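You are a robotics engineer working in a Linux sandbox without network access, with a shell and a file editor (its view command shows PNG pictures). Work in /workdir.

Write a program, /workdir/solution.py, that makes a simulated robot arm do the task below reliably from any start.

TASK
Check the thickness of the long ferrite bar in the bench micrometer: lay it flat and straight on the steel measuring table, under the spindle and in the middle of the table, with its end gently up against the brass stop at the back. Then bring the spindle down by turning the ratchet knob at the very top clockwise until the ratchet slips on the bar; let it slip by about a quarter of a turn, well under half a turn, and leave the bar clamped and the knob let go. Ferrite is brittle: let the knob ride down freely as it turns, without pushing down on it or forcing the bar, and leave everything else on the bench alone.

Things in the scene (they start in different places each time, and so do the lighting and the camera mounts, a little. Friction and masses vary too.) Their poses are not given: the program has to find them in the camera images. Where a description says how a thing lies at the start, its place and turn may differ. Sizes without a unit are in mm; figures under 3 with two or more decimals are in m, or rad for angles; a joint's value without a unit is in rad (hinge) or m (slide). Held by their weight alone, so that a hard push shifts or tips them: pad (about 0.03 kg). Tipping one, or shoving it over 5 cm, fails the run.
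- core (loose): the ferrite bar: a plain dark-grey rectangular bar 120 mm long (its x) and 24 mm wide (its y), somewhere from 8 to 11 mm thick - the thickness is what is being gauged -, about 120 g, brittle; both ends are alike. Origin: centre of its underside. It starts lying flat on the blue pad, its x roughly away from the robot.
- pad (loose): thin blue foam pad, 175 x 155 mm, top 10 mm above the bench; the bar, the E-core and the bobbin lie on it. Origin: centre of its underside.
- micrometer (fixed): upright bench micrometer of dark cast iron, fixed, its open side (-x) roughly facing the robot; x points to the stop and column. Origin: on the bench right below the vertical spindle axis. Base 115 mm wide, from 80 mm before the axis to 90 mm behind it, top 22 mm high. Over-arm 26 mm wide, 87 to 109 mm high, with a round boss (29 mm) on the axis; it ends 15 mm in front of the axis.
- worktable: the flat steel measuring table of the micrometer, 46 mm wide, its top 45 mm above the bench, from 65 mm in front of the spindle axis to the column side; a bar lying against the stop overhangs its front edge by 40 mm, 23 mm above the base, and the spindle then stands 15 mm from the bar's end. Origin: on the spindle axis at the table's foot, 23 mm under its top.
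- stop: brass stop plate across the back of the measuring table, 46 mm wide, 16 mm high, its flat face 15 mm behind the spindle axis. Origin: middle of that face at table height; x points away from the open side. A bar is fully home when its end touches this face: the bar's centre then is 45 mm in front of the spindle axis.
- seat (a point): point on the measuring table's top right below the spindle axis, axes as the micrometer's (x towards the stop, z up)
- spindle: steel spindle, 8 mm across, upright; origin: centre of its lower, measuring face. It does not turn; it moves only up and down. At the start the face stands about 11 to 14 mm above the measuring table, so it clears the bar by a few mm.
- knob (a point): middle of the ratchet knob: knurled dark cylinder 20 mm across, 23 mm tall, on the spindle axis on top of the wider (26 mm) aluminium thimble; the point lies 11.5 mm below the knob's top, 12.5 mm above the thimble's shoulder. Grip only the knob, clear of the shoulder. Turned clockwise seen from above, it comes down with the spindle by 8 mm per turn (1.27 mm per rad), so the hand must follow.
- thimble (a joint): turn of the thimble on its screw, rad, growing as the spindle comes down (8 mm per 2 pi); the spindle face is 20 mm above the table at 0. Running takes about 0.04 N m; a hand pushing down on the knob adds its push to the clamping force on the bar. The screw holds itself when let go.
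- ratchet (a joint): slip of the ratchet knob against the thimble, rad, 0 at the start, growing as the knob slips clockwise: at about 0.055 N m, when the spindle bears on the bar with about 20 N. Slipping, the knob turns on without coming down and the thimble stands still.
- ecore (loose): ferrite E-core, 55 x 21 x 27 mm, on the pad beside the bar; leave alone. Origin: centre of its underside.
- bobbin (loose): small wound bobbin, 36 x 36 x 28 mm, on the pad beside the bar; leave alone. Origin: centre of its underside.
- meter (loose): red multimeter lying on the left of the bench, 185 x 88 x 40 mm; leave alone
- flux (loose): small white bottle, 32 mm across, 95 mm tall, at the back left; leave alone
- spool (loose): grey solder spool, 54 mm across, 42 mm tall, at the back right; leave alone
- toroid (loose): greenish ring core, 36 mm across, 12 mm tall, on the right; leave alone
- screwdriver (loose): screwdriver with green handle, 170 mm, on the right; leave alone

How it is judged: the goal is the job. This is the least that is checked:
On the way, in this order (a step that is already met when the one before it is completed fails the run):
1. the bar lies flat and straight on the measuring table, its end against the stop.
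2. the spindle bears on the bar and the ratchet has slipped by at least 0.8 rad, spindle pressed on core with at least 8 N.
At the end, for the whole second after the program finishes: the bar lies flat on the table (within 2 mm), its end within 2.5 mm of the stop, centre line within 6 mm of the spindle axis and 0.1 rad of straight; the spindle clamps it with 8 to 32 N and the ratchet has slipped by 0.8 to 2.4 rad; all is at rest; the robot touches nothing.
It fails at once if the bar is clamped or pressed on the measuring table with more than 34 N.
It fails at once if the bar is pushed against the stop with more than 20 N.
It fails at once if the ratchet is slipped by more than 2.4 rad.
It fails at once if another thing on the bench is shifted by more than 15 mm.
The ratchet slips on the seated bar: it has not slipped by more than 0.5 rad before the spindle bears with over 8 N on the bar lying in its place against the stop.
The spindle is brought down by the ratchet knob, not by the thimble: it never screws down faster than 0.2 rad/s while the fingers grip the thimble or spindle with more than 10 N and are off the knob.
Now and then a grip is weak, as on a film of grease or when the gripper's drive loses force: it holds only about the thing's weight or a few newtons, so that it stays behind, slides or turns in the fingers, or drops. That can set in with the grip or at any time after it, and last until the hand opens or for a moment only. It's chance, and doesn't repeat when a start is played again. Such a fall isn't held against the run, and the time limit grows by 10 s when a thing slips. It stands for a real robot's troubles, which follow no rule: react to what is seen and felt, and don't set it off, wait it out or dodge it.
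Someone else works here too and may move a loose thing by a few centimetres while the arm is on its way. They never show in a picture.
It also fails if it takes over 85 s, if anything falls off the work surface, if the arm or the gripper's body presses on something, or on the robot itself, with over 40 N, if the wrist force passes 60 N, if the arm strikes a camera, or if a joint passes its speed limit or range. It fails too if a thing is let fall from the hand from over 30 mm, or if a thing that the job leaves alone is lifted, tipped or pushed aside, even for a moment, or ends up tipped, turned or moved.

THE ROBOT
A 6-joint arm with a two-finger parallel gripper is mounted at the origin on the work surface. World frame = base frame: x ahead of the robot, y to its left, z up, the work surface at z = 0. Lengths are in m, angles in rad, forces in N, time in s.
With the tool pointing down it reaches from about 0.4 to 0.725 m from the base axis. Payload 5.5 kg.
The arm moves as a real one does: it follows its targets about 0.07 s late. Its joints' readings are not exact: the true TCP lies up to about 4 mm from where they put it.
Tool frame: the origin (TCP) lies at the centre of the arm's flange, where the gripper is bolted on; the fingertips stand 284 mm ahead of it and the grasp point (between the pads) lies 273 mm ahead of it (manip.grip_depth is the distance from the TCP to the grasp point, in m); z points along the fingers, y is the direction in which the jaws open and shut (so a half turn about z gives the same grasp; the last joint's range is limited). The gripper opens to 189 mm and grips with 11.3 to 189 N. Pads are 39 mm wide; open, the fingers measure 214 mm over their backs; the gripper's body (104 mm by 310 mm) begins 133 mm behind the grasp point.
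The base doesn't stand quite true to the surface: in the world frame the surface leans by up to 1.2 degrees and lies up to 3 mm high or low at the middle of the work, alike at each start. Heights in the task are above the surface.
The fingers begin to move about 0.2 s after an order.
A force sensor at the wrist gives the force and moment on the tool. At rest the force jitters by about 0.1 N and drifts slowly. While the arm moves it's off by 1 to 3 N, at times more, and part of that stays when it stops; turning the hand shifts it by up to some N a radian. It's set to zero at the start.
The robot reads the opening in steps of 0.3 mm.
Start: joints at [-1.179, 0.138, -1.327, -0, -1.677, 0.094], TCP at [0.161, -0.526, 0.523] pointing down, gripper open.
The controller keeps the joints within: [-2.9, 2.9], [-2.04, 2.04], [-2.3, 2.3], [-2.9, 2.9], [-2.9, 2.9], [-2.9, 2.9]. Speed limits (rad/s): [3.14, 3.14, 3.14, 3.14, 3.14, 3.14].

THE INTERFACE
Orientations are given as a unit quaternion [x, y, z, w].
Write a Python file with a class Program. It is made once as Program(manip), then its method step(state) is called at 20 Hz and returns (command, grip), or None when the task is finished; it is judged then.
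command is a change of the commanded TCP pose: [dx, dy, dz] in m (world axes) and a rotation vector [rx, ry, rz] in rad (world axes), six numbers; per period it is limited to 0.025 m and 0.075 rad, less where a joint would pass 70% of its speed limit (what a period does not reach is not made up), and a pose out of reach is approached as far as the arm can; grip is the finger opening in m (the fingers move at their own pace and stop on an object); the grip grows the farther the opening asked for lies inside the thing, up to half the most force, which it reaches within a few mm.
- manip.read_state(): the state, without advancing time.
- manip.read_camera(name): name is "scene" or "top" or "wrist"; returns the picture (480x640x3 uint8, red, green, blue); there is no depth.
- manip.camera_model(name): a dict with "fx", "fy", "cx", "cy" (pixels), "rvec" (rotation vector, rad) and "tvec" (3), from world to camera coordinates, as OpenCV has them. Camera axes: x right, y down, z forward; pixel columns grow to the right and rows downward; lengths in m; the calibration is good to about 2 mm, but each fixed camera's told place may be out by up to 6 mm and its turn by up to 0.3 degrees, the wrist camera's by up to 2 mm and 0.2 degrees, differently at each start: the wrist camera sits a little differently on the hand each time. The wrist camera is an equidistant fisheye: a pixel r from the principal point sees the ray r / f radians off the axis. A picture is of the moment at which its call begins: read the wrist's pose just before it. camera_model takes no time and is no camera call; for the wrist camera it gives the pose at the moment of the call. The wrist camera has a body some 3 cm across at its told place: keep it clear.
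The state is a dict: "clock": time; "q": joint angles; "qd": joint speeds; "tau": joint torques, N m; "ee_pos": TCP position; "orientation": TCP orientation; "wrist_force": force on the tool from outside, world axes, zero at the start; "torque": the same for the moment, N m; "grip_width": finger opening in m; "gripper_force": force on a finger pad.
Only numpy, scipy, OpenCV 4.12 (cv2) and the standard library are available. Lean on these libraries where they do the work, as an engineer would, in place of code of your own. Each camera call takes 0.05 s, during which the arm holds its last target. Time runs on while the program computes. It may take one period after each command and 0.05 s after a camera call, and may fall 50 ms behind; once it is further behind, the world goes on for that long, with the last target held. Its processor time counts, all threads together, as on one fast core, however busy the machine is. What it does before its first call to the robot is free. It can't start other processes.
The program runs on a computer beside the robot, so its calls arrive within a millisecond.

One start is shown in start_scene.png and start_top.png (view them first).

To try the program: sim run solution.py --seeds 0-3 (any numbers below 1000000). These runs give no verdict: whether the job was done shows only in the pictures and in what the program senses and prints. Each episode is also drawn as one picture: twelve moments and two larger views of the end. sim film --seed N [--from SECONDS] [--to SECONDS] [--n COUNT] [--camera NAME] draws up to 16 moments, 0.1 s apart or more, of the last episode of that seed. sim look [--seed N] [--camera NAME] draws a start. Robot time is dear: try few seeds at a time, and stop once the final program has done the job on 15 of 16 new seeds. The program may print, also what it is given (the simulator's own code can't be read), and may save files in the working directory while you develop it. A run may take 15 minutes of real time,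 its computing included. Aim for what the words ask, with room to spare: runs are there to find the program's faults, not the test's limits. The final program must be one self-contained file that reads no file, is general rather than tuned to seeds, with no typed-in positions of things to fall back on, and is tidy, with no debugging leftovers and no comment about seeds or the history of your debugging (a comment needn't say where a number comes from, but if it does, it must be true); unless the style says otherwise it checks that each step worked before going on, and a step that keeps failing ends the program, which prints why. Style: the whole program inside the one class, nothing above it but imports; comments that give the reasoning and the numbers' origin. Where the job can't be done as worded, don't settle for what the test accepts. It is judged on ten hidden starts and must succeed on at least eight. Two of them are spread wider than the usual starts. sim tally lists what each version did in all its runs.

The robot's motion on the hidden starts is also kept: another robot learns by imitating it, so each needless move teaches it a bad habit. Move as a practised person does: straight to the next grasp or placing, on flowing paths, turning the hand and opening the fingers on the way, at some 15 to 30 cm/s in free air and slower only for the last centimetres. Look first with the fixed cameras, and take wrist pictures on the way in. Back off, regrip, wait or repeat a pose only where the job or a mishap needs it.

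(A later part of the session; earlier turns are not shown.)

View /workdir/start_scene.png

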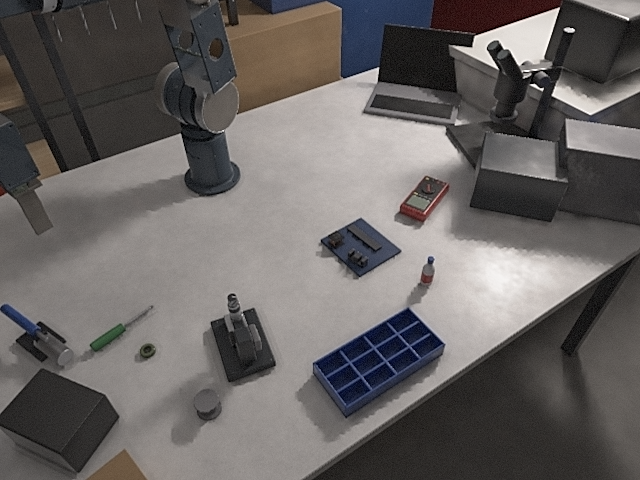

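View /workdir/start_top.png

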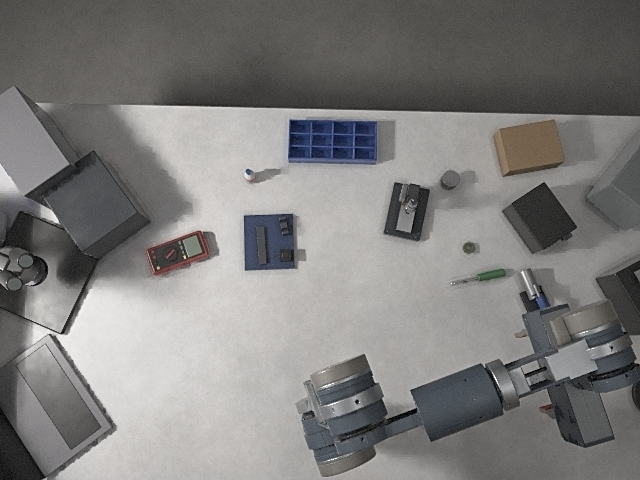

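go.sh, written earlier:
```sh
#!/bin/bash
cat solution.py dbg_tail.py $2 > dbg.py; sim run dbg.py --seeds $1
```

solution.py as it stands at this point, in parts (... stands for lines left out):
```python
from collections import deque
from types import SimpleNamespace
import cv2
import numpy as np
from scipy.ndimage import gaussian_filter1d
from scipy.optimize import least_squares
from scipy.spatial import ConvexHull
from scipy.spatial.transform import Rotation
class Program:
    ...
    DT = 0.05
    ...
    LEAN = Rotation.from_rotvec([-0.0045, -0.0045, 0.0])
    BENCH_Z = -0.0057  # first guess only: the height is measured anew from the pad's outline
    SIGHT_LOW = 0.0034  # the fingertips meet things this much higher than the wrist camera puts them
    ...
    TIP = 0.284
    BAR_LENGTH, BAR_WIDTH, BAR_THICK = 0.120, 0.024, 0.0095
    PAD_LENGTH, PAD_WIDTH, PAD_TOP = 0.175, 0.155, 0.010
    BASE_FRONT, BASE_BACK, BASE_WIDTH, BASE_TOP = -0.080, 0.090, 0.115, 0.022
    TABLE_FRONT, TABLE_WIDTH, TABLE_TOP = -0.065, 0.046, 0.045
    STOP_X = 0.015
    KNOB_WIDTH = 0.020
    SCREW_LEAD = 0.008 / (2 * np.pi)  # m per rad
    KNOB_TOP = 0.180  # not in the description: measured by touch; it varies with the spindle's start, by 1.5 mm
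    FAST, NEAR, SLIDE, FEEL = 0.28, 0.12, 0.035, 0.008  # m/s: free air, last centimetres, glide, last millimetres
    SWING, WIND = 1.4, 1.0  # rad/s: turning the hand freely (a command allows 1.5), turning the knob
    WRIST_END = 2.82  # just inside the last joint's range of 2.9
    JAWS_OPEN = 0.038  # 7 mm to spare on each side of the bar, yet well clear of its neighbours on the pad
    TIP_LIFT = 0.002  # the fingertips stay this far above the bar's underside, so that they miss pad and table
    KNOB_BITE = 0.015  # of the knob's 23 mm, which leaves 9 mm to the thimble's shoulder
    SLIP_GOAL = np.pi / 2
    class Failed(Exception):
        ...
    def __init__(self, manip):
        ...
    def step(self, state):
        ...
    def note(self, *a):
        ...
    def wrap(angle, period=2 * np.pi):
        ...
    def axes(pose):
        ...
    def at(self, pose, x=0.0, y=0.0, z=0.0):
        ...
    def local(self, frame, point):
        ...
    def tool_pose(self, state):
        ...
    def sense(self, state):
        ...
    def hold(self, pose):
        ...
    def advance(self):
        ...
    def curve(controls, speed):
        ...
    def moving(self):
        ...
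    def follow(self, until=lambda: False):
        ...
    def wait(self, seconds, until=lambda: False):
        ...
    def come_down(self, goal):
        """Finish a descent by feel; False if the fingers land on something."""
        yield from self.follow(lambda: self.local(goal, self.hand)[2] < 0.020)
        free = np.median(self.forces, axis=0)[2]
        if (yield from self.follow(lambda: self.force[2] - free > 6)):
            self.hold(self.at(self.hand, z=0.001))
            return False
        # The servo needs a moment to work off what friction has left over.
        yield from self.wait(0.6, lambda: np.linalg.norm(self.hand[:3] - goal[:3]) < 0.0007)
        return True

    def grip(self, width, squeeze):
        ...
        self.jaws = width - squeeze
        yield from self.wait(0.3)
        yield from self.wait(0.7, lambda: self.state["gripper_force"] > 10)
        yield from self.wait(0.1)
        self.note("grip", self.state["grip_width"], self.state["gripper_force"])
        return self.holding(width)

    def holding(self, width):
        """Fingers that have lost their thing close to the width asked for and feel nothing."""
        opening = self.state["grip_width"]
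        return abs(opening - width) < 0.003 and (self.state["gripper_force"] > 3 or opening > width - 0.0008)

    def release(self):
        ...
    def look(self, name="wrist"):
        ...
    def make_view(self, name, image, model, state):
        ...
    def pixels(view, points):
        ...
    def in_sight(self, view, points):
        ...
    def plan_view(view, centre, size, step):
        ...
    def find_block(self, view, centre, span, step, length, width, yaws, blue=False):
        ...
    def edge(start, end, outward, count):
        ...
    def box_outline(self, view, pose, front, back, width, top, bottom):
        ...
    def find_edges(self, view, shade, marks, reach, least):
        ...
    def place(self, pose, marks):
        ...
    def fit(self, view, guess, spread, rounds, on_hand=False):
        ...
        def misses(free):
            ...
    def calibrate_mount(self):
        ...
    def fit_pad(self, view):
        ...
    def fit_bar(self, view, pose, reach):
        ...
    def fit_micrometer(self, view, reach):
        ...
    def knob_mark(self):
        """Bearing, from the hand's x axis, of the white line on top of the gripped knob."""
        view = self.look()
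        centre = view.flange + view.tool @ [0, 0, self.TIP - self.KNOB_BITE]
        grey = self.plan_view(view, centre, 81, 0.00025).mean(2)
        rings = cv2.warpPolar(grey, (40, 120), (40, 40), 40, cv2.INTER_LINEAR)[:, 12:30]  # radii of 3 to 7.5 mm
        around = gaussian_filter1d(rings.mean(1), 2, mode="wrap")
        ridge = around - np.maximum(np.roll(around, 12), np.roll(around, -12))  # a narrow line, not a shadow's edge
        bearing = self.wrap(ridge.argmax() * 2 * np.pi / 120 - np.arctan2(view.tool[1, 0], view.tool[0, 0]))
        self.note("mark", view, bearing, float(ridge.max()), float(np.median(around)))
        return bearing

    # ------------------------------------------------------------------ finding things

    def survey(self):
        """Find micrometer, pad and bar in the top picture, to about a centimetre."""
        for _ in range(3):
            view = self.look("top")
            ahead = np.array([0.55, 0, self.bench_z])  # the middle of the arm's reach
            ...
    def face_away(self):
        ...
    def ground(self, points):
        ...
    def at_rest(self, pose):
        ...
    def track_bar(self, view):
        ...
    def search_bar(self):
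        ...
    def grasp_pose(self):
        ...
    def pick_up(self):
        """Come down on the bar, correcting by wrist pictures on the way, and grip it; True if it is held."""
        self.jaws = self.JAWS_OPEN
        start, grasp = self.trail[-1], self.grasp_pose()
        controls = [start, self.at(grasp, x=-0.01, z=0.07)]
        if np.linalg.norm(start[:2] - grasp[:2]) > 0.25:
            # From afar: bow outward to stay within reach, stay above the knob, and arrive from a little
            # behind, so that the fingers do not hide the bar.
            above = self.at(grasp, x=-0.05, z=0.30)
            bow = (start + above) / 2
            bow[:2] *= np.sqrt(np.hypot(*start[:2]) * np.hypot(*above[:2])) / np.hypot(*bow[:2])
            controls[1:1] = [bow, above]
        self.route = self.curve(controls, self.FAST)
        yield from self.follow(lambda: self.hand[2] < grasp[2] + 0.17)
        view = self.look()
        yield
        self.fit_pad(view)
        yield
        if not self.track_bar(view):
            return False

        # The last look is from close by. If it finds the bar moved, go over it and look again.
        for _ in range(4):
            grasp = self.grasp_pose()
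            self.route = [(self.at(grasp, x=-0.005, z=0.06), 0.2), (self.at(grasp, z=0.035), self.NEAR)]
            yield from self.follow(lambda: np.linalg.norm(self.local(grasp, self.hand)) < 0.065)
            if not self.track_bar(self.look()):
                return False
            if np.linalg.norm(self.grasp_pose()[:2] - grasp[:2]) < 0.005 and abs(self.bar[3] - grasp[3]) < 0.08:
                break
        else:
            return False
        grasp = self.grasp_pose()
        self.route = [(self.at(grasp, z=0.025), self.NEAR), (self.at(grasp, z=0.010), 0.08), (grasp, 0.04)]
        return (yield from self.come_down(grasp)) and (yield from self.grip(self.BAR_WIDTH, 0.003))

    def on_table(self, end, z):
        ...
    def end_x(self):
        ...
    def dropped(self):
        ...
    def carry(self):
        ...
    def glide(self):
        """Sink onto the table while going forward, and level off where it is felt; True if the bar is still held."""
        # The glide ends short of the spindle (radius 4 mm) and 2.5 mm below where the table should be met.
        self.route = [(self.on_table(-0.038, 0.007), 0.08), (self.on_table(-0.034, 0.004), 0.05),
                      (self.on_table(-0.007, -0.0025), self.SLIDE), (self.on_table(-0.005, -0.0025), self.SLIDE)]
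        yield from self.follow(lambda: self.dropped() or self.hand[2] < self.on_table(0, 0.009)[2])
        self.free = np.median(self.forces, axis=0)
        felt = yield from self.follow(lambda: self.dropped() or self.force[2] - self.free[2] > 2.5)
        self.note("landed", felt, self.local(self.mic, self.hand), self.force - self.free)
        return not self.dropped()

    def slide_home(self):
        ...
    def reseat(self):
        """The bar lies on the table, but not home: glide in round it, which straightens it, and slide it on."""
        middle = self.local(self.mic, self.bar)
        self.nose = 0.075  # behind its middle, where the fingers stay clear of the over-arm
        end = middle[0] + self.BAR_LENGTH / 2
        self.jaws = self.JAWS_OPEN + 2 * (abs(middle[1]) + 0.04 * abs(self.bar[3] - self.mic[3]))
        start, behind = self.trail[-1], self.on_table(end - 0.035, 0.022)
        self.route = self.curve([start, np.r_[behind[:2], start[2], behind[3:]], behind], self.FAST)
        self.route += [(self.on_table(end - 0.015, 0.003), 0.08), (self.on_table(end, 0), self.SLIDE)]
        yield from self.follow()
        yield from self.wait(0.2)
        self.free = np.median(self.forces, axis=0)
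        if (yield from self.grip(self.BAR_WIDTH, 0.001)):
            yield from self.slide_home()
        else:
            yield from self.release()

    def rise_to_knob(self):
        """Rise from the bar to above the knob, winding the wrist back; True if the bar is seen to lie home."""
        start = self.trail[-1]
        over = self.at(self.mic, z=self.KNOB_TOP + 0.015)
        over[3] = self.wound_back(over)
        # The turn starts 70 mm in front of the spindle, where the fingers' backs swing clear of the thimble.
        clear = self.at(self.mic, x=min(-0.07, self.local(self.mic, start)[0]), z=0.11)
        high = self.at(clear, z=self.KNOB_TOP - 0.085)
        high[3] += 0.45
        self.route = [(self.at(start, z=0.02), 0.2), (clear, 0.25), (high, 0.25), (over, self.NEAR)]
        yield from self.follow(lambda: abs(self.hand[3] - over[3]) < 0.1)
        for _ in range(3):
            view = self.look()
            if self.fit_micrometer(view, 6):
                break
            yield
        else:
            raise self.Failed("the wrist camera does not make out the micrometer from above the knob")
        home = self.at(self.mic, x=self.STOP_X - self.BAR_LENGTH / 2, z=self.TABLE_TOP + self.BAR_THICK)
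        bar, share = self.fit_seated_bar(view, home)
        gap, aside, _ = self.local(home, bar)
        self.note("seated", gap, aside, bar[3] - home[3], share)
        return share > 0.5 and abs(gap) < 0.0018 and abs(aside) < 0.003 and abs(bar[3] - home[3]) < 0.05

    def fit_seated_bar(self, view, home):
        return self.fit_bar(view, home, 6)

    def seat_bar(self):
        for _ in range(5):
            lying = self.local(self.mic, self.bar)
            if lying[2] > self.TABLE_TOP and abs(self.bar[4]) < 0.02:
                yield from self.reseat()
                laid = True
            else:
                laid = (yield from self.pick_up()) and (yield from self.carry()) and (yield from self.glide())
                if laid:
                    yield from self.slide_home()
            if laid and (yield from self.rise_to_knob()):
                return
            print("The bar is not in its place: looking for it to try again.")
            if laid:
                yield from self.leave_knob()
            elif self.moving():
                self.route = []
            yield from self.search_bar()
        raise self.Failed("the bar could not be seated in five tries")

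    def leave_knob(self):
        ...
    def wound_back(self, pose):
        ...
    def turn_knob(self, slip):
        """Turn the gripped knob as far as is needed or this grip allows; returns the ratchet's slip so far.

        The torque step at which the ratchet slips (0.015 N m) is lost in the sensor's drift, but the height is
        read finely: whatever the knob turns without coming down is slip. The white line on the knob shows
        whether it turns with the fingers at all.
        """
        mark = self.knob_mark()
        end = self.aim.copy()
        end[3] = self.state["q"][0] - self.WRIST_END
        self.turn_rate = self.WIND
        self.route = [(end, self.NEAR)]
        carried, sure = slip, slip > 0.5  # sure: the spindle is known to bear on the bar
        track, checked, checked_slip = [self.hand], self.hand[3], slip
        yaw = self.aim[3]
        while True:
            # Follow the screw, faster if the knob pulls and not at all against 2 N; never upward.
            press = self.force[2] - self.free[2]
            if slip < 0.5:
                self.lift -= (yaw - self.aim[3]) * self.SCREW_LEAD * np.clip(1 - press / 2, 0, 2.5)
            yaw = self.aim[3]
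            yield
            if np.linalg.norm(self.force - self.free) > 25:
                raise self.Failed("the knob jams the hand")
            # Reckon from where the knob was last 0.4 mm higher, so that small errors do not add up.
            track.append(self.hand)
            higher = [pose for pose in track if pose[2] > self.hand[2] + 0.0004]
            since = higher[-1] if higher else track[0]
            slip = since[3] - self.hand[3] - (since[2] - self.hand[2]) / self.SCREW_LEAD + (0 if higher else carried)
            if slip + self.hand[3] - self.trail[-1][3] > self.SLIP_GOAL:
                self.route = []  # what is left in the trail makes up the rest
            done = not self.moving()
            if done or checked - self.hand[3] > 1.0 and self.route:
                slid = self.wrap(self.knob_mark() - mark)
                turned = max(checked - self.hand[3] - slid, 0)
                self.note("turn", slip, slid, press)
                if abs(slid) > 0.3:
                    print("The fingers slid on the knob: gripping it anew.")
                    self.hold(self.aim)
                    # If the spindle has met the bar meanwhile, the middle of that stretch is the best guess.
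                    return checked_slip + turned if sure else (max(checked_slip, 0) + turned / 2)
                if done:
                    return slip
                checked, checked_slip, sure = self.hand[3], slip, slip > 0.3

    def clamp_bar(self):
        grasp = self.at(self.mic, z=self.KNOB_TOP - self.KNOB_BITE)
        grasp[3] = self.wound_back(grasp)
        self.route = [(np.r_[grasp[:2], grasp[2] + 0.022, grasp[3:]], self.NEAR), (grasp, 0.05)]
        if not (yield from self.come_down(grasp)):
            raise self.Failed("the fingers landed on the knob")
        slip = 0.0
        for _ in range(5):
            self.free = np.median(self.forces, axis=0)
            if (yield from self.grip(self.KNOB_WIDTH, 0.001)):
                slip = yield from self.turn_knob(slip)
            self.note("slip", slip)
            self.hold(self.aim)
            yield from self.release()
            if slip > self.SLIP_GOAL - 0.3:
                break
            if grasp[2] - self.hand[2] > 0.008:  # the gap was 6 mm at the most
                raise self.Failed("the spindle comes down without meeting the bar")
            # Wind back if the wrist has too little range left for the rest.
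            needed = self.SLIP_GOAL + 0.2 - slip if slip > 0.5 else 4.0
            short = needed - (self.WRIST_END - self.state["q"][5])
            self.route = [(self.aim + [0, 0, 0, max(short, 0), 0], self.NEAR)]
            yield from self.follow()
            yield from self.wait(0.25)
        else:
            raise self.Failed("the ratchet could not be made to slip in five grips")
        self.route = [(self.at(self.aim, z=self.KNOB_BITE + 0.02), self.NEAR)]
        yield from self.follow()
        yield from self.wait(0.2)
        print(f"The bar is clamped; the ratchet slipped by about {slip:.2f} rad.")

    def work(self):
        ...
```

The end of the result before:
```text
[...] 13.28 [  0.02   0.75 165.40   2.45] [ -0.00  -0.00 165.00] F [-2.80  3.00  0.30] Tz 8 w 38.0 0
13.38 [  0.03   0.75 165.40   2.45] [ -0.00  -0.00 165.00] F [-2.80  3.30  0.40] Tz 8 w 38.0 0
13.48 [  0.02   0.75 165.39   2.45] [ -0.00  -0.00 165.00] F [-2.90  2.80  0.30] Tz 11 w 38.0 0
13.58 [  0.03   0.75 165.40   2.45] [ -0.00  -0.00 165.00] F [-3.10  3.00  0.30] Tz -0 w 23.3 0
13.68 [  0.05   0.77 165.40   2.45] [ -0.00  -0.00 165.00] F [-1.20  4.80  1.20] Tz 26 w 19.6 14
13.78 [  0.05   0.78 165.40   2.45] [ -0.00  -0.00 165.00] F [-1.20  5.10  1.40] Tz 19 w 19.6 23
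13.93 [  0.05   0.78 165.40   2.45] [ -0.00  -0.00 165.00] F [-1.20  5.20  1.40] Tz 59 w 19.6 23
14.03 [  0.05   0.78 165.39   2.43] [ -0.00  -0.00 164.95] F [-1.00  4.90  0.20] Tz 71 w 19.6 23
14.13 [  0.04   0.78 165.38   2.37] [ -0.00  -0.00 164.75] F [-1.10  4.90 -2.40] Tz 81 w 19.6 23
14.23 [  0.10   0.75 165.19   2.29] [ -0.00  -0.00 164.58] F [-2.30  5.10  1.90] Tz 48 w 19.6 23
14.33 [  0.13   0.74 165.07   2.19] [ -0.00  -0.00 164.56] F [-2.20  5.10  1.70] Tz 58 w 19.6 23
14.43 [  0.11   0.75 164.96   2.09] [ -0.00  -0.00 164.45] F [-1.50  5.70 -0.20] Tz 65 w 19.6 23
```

```bash
cd /workdir; cat > ed.py <<'E'
s=open('solution.py').read()
def rep(a,b):
    global s
    assert s.count(a)==1,(s.count(a),a)
    s=s.replace(a,b)
def between(a,b,new):
    global s
    i=s.index(a); j=s.index(b,i); s=s[:i]+new+s[j:]
def save(): open('solution.py','w').write(s)
E
python3 - <<'E'
from ed import *
between("        rings = cv2.warpPolar","    # ------------------------------------------------------------------ finding things",'''        bearings, ridges = np.arange(0, 360, 2), []
        for bearing in bearings:
            # A bright band 2 mm wide from 2.5 to 8 mm out, up to 1.5 mm aside, as the knob is not quite central.
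            turned = cv2.warpAffine(grey, cv2.getRotationMatrix2D((40, 40), float(bearing), 1), grey.shape)
            bands = turned[20:61, 50:72].reshape(41, 2, -1).mean(2)
            ridge = bands[14:27] - np.maximum(bands[7:20], bands[21:34])
            ridges.append(ridge.min(1).max())  # both its halves must stand out, which fixes the direction
        best = np.radians(bearings[gaussian_filter1d(ridges, 2, mode="wrap").argmax()])
        bearing = self.wrap(best - np.arctan2(view.tool[1, 0], view.tool[0, 0]))
        self.note("mark", view, bearing, float(max(ridges)))
        return bearing

''')
between('''        if (yield from self.follow(lambda: self.force[2] - free > 6)):''','''    def holding''','''        # It ends 2 mm early: the hand covers those in the 0.2 s the fingers take to start.
        yield from self.follow(lambda: self.force[2] - free > 6 or np.linalg.norm(self.local(goal, self.hand)) < 0.002)
        if self.force[2] - free > 6:
            self.hold(self.at(self.hand, z=0.001))
            return False
        return True

    def grip(self, width, squeeze):
        """Close on a thing of this width; True once the fingers bear on it."""
        self.jaws = width - squeeze
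        yield from self.wait(0.3)
        self.free = np.median(list(self.forces)[-3:], axis=0)  # the sensor's reading just before they touch
        yield from self.wait(0.7, lambda: self.state["gripper_force"] > 10)
        yield from self.wait(0.1)
        self.note("grip", self.state["grip_width"], self.state["gripper_force"])
        return self.holding(width)

''')
rep("self.grip(self.BAR_WIDTH, 0.003)","self.grip(self.BAR_WIDTH, 0.0023)")
rep('''        yield from self.wait(0.2)
        self.free = np.median(self.forces, axis=0)
        if (yield from self.grip(self.BAR_WIDTH, 0.001)):''','''        if (yield from self.grip(self.BAR_WIDTH, 0.0018)):''')
rep('''            self.free = np.median(self.forces, axis=0)
            if (yield from self.grip(self.KNOB''','''            if (yield from self.grip(self.KNOB''')
rep('''        carried, sure = slip, slip > 0.5  # sure: the spindle is known to bear on the bar
        track, checked, checked_slip = [self.hand], self.hand[3], slip
''','''        track, carried = [self.hand], slip
        checked, checked_slip = self.hand[3], slip
''')
rep('''            # Follow the screw, faster if the knob pulls and not at all against 2 N; never upward.
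            press = self.force[2] - self.free[2]
            if slip < 0.5:
                self.lift -= (yaw - self.aim[3]) * self.SCREW_LEAD * np.clip(1 - press / 2, 0, 2.5)
''','''            # Follow the screw, faster if the knob pulls and not at all against 2 N; once it slips, only if pulled.
            press = self.force[2] - self.free[2]
            pace = np.clip((1 if slip < 0.4 else 0) - press / 2, 0, 2.5)
            self.lift -= (yaw - self.aim[3]) * self.SCREW_LEAD * pace
''')
rep("if abs(slid) > 0.3:","if slid > 0.3:")
rep('''                    # If the spindle has met the bar meanwhile, the middle of that stretch is the best guess.
                    return checked_slip + turned if sure else (max(checked_slip, 0) + turned / 2)''','''                    # Unless it slipped already, the spindle may have met the bar anywhere in this stretch.
                    return checked_slip + (turned if checked_slip > 0.2 else turned / 2)''')
rep("checked, checked_slip, sure = self.hand[3], slip, slip > 0.3","checked, checked_slip = self.hand[3], slip")
between("            if grasp[2] - self.hand[2] > 0.008","        else:\n            raise self.Failed(\"the ratchet",'''            gap_left = 0.006 - (grasp[2] - self.hand[2])  # at the most: 14 mm less 8 at the start
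            if gap_left < -0.003:
                raise self.Failed("the spindle comes down without meeting the bar")
            # Wind back as far as the wrist lacks range for the rest.
            needed = self.SLIP_GOAL + 0.3 - slip + (max(gap_left, 0) / self.SCREW_LEAD if slip < 0.7 else 0)
            left = self.WRIST_END - self.state["q"][5]
            back = np.clip(needed - left, 0, 2 * self.WRIST_END - left)
            self.route = [(self.aim + [0, 0, 0, back, 0], self.NEAR)]
            yield from self.follow()
''')
rep("bar, share = self.fit_seated_bar(view, home)","bar, share = self.fit_bar(view, home, 6)")
between("    def fit_seated_bar","    def seat_bar","")
save()
E
cat > t3.py <<'E'
import pickle,glob,time,numpy as np
from solution import Program
for f in sorted(glob.glob('d/r*')):
    D=pickle.load(open(f,'rb')); p=Program(None); out=[]
    for t,g,a in D['notes']:
        if g=='mark':
            x=D['pics'][a[0]]; p.mount=x[4]; p.look=lambda:p.make_view(*x[:4]); N=[]; p.note=lambda *a:N.append(a[-1])
            t=time.time(); out.append(f'{p.knob_mark():.2f}({N[-1]:.0f})'); t=time.time()-t
    print(f,*out,round(t,3))
E
python3 t3.py
cat > tail_close.py <<'E'


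_Q = Program
class Program(_Q):
    def work(s):
        yield from super().work()
        up=s.at(s.mic,x=-.083,y=.015,z=.2)
        s.route=[(up,.15),(s.at(up,z=-.11),.2)]
        yield from s.follow()
        s.note('closeup',s.look(),s.mic)
E
./go.sh 3-8 tail_close.py > out.txt; cat out.txt
```

```text
d/r15517_10707.pkl -3.03(31) -3.00(65) -2.98(72) -3.06(46) -3.03(44) -3.05(70) 19.142
d/r15517_10709.pkl -2.72(53) -2.79(40) -2.73(93) -2.74(46) -2.71(35) 18.533
d/r15526_10711.pkl 3.00(40) 3.00(61) 3.02(76) 2.87(47) 3.10(64) 3.02(93) 18.0
seed 3: ran (20.06 s, 0.71 s of it while the program computed)
  peaks (forces smoothed over 0.04 s; joint_speed as a share of its limit): {'wrist_N': 11.35, 'joint_speed': 0.44}
  printed:
    0.00 mount 0 [ 0.1636 -0.5272  0.2361 -1.2733  0.0065] 0.9091
    0.00 survey 0.8803 [ 0.4741 -0.1311 -0.0057  0.0392  0.    ] 0.8383 [ 0.6566  0.116   0.0043 -0.3108  0.    ] 0.7362 [ 0.6597  0.1426  0.0138 -0.5816  0.    ]
    3.50 pad 2 [ 0.6573  0.1224  0.004  -0.3211  0.    ] 0.875
    3.55 track 0.6462 [ 0.6546  0.1457  0.0138 -0.5316  0.    ]
    3.55 bar 2 [ 0.656   0.1464  0.0135 -0.5644  0.    ] 1.0
    3.95 track 0.8612 [ 0.656   0.1464  0.0135 -0.5644  0.    ]
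    3.95 bar 3 [ 0.6549  0.1463  0.0135 -0.5557  0.    ] 0.9375
    5.20 grip 0.0233 71.8641
    6.90 mic 4 [ 0.4677 -0.1252 -0.0064  0.0468  0.    ] 0.8514
    7.15 mic 5 [ 0.4677 -0.1249 -0.0067  0.0453  0.    ] 0.8718
    7.15 bar 5 [ 0.3644 -0.1229  0.0747  0.0385  0.    ] 0.875
    7.15 nose 0.0597
    7.70 landed True [-0.0957 -0.0005  0.0479] [-5.211   0.326  12.0126]
    7.70 stop -0.036 [-0.0957 -0.0005  0.0479] 5.1909 12.0126
    10.40 mic 6 [ 0.469  -0.1252 -0.0049  0.0463  0.    ] 1.0
    10.40 bar 6 [ 0.4224 -0.1273  0.0496 -0.0554  0.    ] 0.3333
    10.40 seated -0.0017 0.0001 -0.1017 0.3333
    The bar is not in its place: looking for it to try again.
    13.35 bar 7 [ 0.511  -0.1165  0.0425 -0.0135  0.337 ] 0.4688
    13.35 bar 7 [ 0.5109 -0.1167  0.0428 -0.0157  0.3369] 0.4375
    13.35 bar 7 [ 0.3388 -0.1312  0.0151  0.0477 -0.1978] 0.9375
    13.35 bar 7 [ 0.339  -0.1313  0.0153  0.0477 -0.2015] 0.9388
    13.35 bar 7 [ 0.3442 -0.1316  0.0253  0.0355 -0.3824] 0.7193
    13.35 bar 7 [ 0.344  -0.1316  0.0257  0.0364 -0.3728] 0.7455
    13.35 bar 7 [ 0.4776 -0.1605  0.0255 -0.0136  0.    ] 0.3281
    13.35 bar 7 [ 0.4775 -0.1607  0.0255 -0.0189  0.    ] 0.3125
    13.67 pad 8 [0.7321 0.1403 0.004  0.0789 0.    ] 0.0
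    13.72 track 0.4156 [ 0.3412 -0.1331  0.0153  0.0977  0.    ]
    13.72 bar 8 [ 0.3389 -0.1313  0.0155  0.0492 -0.2052] 0.907
    14.27 track 0.7169 [ 0.343  -0.1311  0.0153  0.0492  0.    ]
    14.27 bar 9 [ 0.3405 -0.1314  0.0157  0.0475 -0.209 ] 0.9375
    16.32 grip 0.0216 0.0
    The bar is not in its place: looking for it to try again.
    17.52 bar 10 [ 0.5086 -0.1     0.0399  0.2013  0.2719] 0.4844
    17.52 bar 10 [ 0.5086 -0.1009  0.0431  0.2118  0.3367] 0.5781
    17.52 bar 10 [ 0.4528 -0.1705  0.0255  0.0391  0.    ] 0.5469
    17.52 bar 10 [ 0.4528 -0.1706  0.0255  0.0371  0.    ] 0.5469
    17.52 bar 10 [ 0.5094 -0.1069  0.0444  0.0912  0.3415] 0.5
    17.52 bar 10 [ 0.5093 -0.1069  0.0431  0.0697  0.3369] 0.4844
    17.52 bar 10 [ 0.477  -0.1697  0.0255  0.044   0.    ] 0.5625
    17.52 bar 10 [ 0.477  -0.1697  0.0255  0.0456  0.    ] 0.5781
    18.46 bar 11 [ 0.5455 -0.1153  0.0255  1.6493  0.    ] 0.3438
    18.46 bar 11 [ 0.5454 -0.1154  0.0255  1.6529  0.    ] 0.3594
    18.46 bar 11 [ 0.4517 -0.1713  0.0255  0.0299  0.    ] 0.5938
    18.46 bar 11 [ 0.4517 -0.1714  0.0255  0.0325  0.    ] 0.6094
    18.46 bar 11 [ 0.5081 -0.0924  0.0435  0.3611  0.3135] 0.2969
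    18.46 bar 11 [ 0.5096 -0.0913  0.0412  0.3496  0.2856] 0.3906
    18.46 bar 11 [ 0.4614 -0.1712  0.0255  0.0365  0.    ] 0.5625
    18.46 bar 11 [ 0.4615 -0.1713  0.0255  0.0357  0.    ] 0.5469
    Stopped: the bar is nowhere to be seen.
    d/r15653_14733.pkl
seed 4: ran (22.34 s, 0.09 s of it while the program computed)
  peaks (forces smoothed over 0.04 s; joint_speed as a share of its limit): {'wrist_N': 7.98, 'joint_speed': 0.46}
  printed:
    0.00 mount 0 [ 0.1634 -0.5273  0.2336 -1.2729  0.0065] 0.9091
    0.00 survey 0.8849 [ 0.6247  0.2412 -0.0057 -0.2408  0.    ] 0.8152 [ 0.6401 -0.2889  0.0043 -0.0308  0.    ] 0.6583 [ 0.6302 -0.2554  0.0138 -0.2516  0.    ]
    2.44 pad 2 [ 0.6459 -0.2859  0.004  -0.0232  0.    ] 0.9825
    2.49 track 0.8068 [ 0.6326 -0.2539  0.0138 -0.2516  0.    ]
    2.49 bar 2 [ 0.6336 -0.2545  0.0135 -0.2448  0.    ] 0.7031
    2.84 track 0.8408 [ 0.6336 -0.2545  0.0135 -0.2448  0.    ]
    2.84 bar 3 [ 0.633  -0.2547  0.0135 -0.2421  0.    ] 0.9375
    4.14 grip 0.0233 72.4551
    6.29 mic 4 [ 0.6281  0.2443 -0.0089 -0.2572  0.    ] 0.7821
    6.59 mic 5 [ 0.6283  0.2428 -0.0062 -0.256   0.    ] 0.9231
    6.59 bar 5 [ 0.5183  0.2621  0.0689 -0.2429  0.    ] 0.875
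    6.59 nose 0.0598
    7.54 landed True [-0.0748  0.0001  0.0473] [-0.5225 -0.3834  9.0728]
    8.64 stop 0.0139 [-0.0459 -0.0002  0.0483] 3.1921 0.805
    11.99 mic 6 [ 0.6293  0.2427 -0.006  -0.2549  0.    ] 0.9123
    11.99 bar 6 [ 0.5853  0.2538  0.0485 -0.2509  0.    ] 0.7969
    11.99 seated -0.0004 -0.0003 0.0039 0.7969
    13.29 grip 0.0196 22.9417
    13.29 mark 7 2.6822 31.6963
    14.59 mark 8 2.6463 44.7236
    14.59 turn 0.0135 -0.0358 0.6934
    15.64 mark 9 2.6341 75.0888
    15.64 turn 0.0146 -0.0481 0.3561
    16.69 mark 10 2.622 43.3013
    16.69 turn 0.2858 -0.0602 1.8439
    17.74 mark 11 2.6098 40.4676
    17.74 turn 1.283 -0.0724 2.4839
    18.24 mark 12 2.6637 94.7939
    18.24 turn 1.6164 -0.0185 2.2981
    18.24 slip 1.6164
    The bar is clamped; the ratchet slipped by about 1.62 rad.
    20.99 closeup 13 [ 0.6293  0.2427 -0.006  -0.2549  0.    ]
    d/r15655_14736.pkl
seed 5: ran (23.56 s, 0.11 s of it while the program computed)
  peaks (forces smoothed over 0.04 s; joint_speed as a share of its limit): {'wrist_N': 7.84, 'joint_speed': 0.44}
  printed:
    0.00 mount 0 [ 0.1633 -0.5287  0.2343 -1.2755  0.0065] 0.9318
    0.00 survey 0.7149 [ 0.6367 -0.2058 -0.0057 -0.1008  0.    ] 0.7889 [ 0.4946  0.2896  0.0043 -0.4508  0.    ] 0.6368 [ 0.5224  0.3161  0.0138 -0.3216  0.    ]
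    3.81 pad 2 [ 0.495   0.2885  0.0034 -0.4202  0.    ] 1.0
    3.86 track 0.5435 [ 0.5175  0.3133  0.0138 -0.2716  0.    ]
    3.86 bar 2 [ 0.5205  0.315   0.0129 -0.3184  0.    ] 1.0
    4.26 track 0.8346 [ 0.5205  0.315   0.0129 -0.3184  0.    ]
    4.26 bar 3 [ 0.5191  0.3147  0.0128 -0.3183  0.    ] 1.0
    5.56 grip 0.0233 73.1663
    7.56 mic 4 [ 0.6326 -0.2076 -0.0059 -0.1285  0.    ] 0.8649
    7.86 mic 5 [ 0.6328 -0.2072 -0.0064 -0.1322  0.    ] 0.8846
    7.86 bar 5 [ 0.5231 -0.1877  0.0708 -0.1175  0.    ] 0.9167
    7.86 nose 0.0591
    8.81 landed True [-0.0744 -0.0002  0.0474] [-1.8586  0.6264  9.7929]
    9.96 stop 0.0138 [-0.0453 -0.      0.0484] 3.0705 0.8834
    12.76 mic 6 [ 0.6337 -0.2072 -0.005  -0.1301  0.    ] 0.9688
    12.76 bar 6 [ 0.589  -0.203   0.0495 -0.1367  0.    ] 0.625
    12.76 seated 0.0 -0.0016 -0.0066 0.625
    14.06 grip 0.0196 22.424
    14.06 mark 7 -2.9136 59.1059
    15.36 mark 8 -2.8789 58.8078
    15.36 turn -0.0031 0.0347 -0.0963
    16.41 mark 9 -2.8911 89.2283
    16.41 turn 0.0029 0.0225 1.0059
    17.46 mark 10 -2.9033 64.5024
    17.46 turn 0.3171 0.0103 2.6968
    18.51 mark 11 -2.9154 89.61
    18.51 turn 1.3143 -0.0018 2.748
    18.96 mark 12 -2.8768 116.497
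    18.96 turn 1.5964 0.0368 2.877
    18.96 slip 1.5964
    The bar is clamped; the ratchet slipped by about 1.60 rad.
    22.21 closeup 13 [ 0.6337 -0.2072 -0.005  -0.1301  0.    ]
    d/r15657_14738.pkl
seed 6: ran (21.62 s, 0.12 s of it while the program computed)
  peaks (forces smoothed over 0.04 s; joint_speed as a share of its limit): {'wrist_N': 10.16, 'joint_speed': 0.46}
  printed:
    0.00 mount 0 [ 0.1629 -0.5273  0.2369 -1.2731  0.0065] 0.9318
    0.00 survey 0.7858 [ 0.4808  0.2    -0.0057 -0.1008  0.    ] 0.7216 [ 0.5565 -0.1002  0.0043 -0.1008  0.    ] 0.4975 [ 0.5466 -0.0684  0.0138 -0.2716  0.    ]
    2.67 pad 2 [ 0.5582 -0.0943  0.0043 -0.0818  0.    ] 0.8491
    2.73 track 0.8048 [ 0.5458 -0.064   0.0138 -0.2716  0.    ]
    2.73 bar 2 [ 0.5457 -0.0635  0.0138 -0.2854  0.    ] 0.9836
    3.08 track 0.8529 [ 0.5457 -0.0635  0.0138 -0.2854  0.    ]
    3.08 bar 3 [ 0.5448 -0.0636  0.0138 -0.2834  0.    ] 0.9844
    4.38 grip 0.0233 71.1417
    5.78 mic 4 [ 0.477   0.2028 -0.0103 -0.0768  0.    ] 0.7308
    6.08 mic 5 [ 0.4779  0.2009 -0.007  -0.0781  0.    ] 0.9231
    6.08 bar 5 [ 0.3684  0.1996  0.0674 -0.0926  0.    ] 0.7083
    6.08 nose 0.0605
    6.92 landed True [-0.0792 -0.      0.0482] [-2.4335 -0.5376 11.723 ]
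    8.22 stop 0.0146 [-0.0459 -0.0002  0.0492] 9.3061 1.7582
    11.53 mic 6 [ 0.4798  0.2008 -0.0079 -0.0791  0.    ] 0.9464
    11.53 bar 6 [ 0.4348  0.2041  0.0467 -0.0726  0.    ] 0.9062
    11.53 seated -0.0002 -0.0003 0.0065 0.9062
    12.88 grip 0.0196 23.4455
    12.88 mark 7 2.6285 40.7693
    14.18 mark 8 2.5583 104.5248
    14.18 turn -0.007 -0.0702 1.5107
    15.22 mark 9 2.5461 45.2028
    15.22 turn 0.0031 -0.0824 -0.4043
    16.27 mark 10 2.569 52.2682
    16.27 turn 0.4458 -0.0595 3.2921
    17.57 mark 11 2.6201 98.9135
    17.57 turn 1.582 -0.0083 2.2906
    17.57 slip 1.582
    The bar is clamped; the ratchet slipped by about 1.58 rad.
    20.27 closeup 12 [ 0.4798  0.2008 -0.0079 -0.0791  0.    ]
    d/r15654_14740.pkl
seed 7: ran (22.61 s, 0.11 s of it while the program computed)
  peaks (forces smoothed over 0.04 s; joint_speed as a share of its limit): {'wrist_N': 12.42, 'joint_speed': 0.45}
  printed:
    0.00 mount 0 [ 0.1636 -0.5267  0.2358 -1.2729  0.0065] 0.8182
    0.00 survey 0.8887 [ 0.5404 -0.1201 -0.0057 -0.1708  0.    ] 0.835 [0.6163 0.1917 0.0043 0.5292 0.    ] 0.708 [0.6002 0.2232 0.0138 0.7584 0.    ]
    3.56 pad 2 [0.6111 0.192  0.0035 0.518  0.    ] 1.0
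    3.61 track 0.8304 [0.5959 0.222  0.0138 0.7584 0.    ]
    3.61 bar 2 [0.5954 0.2222 0.013  0.7386 0.    ] 0.9688
    4.01 track 0.8517 [0.5954 0.2222 0.013  0.7386 0.    ]
    4.01 bar 3 [0.5954 0.2216 0.0131 0.7393 0.    ] 1.0
    5.31 grip 0.0233 73.0536
    6.81 mic 4 [ 0.534  -0.121  -0.0062 -0.165   0.    ] 0.8205
    7.16 mic 5 [ 0.5338 -0.1202 -0.0068 -0.167   0.    ] 0.9103
    7.16 bar 5 [ 0.4329 -0.0999  0.0723 -0.1514  0.    ] 0.8333
    7.16 nose 0.0597
    7.66 landed True [-0.0953 -0.0011  0.048 ] [-2.1689  1.0608  5.5782]
    9.26 stop 0.0143 [-0.0454  0.      0.0497] 8.686 1.5646
    12.16 mic 6 [ 0.5353 -0.1208 -0.0063 -0.1663  0.    ] 0.9688
    12.16 bar 6 [ 0.4907 -0.1137  0.0482 -0.1642  0.    ] 0.7031
    12.16 seated -0.0001 -0.0003 0.0021 0.7031
    13.51 grip 0.0196 22.7096
    13.51 mark 7 3.1176 53.9679
    14.81 mark 8 3.1173 92.8236
    14.81 turn 0.001 -0.0003 1.0266
    15.86 mark 9 3.1051 60.1302
    15.86 turn -0.0088 -0.0125 0.3139
    16.91 mark 10 3.0931 56.6902
    16.91 turn 0.4386 -0.0246 2.2499
    18.21 mark 11 3.1093 97.9716
    18.21 turn 1.5729 -0.0083 2.3376
    18.21 slip 1.5729
    The bar is clamped; the ratchet slipped by about 1.57 rad.
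    21.26 closeup 12 [ 0.5353 -0.1208 -0.0063 -0.1663  0.    ]
    d/r15682_17226.pkl
seed 8: ran (22.2 s, 0.1 s of it while the program computed)
  peaks (forces smoothed over 0.04 s; joint_speed as a share of its limit): {'wrist_N': 8.1, 'joint_speed': 0.45}
  printed:
    0.00 mount 0 [ 0.1638 -0.5265  0.2353 -1.2772  0.0065] 0.9091
    0.00 survey 0.8343 [ 0.5921  0.2109 -0.0057  0.1792  0.    ] 0.834 [ 0.6003 -0.2332  0.0043 -0.2408  0.    ] 0.6767 [ 0.5935 -0.1888  0.0138 -0.4116  0.    ]
    2.50 pad 2 [ 0.5982 -0.2296  0.0039 -0.2158  0.    ] 0.9038
    2.55 track 0.8208 [ 0.5907 -0.1854  0.0138 -0.4116  0.    ]
    2.55 bar 2 [ 0.59   -0.185   0.0135 -0.4325  0.    ] 0.9531
    2.90 track 0.8691 [ 0.59   -0.185   0.0134 -0.4325  0.    ]
    2.90 bar 3 [ 0.5895 -0.1851  0.0134 -0.4351  0.    ] 0.9531
    4.20 grip 0.0233 72.6007
    5.80 mic 4 [ 0.5867  0.2148 -0.0078  0.1759  0.    ] 0.7436
    6.15 mic 5 [ 0.5875  0.2123 -0.0067  0.1657  0.    ] 0.9359
    6.15 bar 5 [0.4814 0.1883 0.0674 0.2121 0.    ] 0.875
    6.15 nose 0.06
    7.05 landed True [-0.0769 -0.0001  0.0477] [-1.379  -0.2536  9.0757]
    8.30 stop 0.0144 [-0.0456 -0.0003  0.0487] 2.6252 0.6105
    11.35 mic 6 [ 0.5888  0.2127 -0.006   0.1687  0.    ] 0.9828
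    11.35 bar 6 [0.5446 0.2043 0.0485 0.1778 0.    ] 0.7344
    11.35 seated 0.0001 -0.0009 0.009 0.7344
    12.70 grip 0.0196 22.643
    12.70 mark 7 -3.132 44.2661
    14.00 mark 8 -3.0624 73.7406
    14.00 turn 0.0076 0.0696 -0.3416
    15.05 mark 9 3.1038 60.6164
    15.05 turn -0.0027 -0.0474 1.8396
    16.10 mark 10 3.0917 51.3036
    16.10 turn 0.1853 -0.0595 1.7179
    17.15 mark 11 3.0796 91.0828
    17.15 turn 1.1807 -0.0716 3.647
    17.75 mark 12 3.1286 97.3258
    17.75 turn 1.6169 -0.0226 2.2797
    17.75 slip 1.6169
    The bar is clamped; the ratchet slipped by about 1.62 rad.
    20.85 closeup 13 [ 0.5888  0.2127 -0.006   0.1687  0.    ]
    d/r15692_17276.pkl
seed 3 drawn, picture: /workdir/pics/film_20_3.png
seed 4 drawn, picture: /workdir/pics/film_20_4.png
seed 5 drawn, picture: /workdir/pics/film_20_5.png
seed 6 drawn, picture: /workdir/pics/film_20_6.png
seed 7 drawn, picture: /workdir/pics/film_20_7.png
seed 8 drawn, picture: /workdir/pics/film_20_8.png
6 run
```

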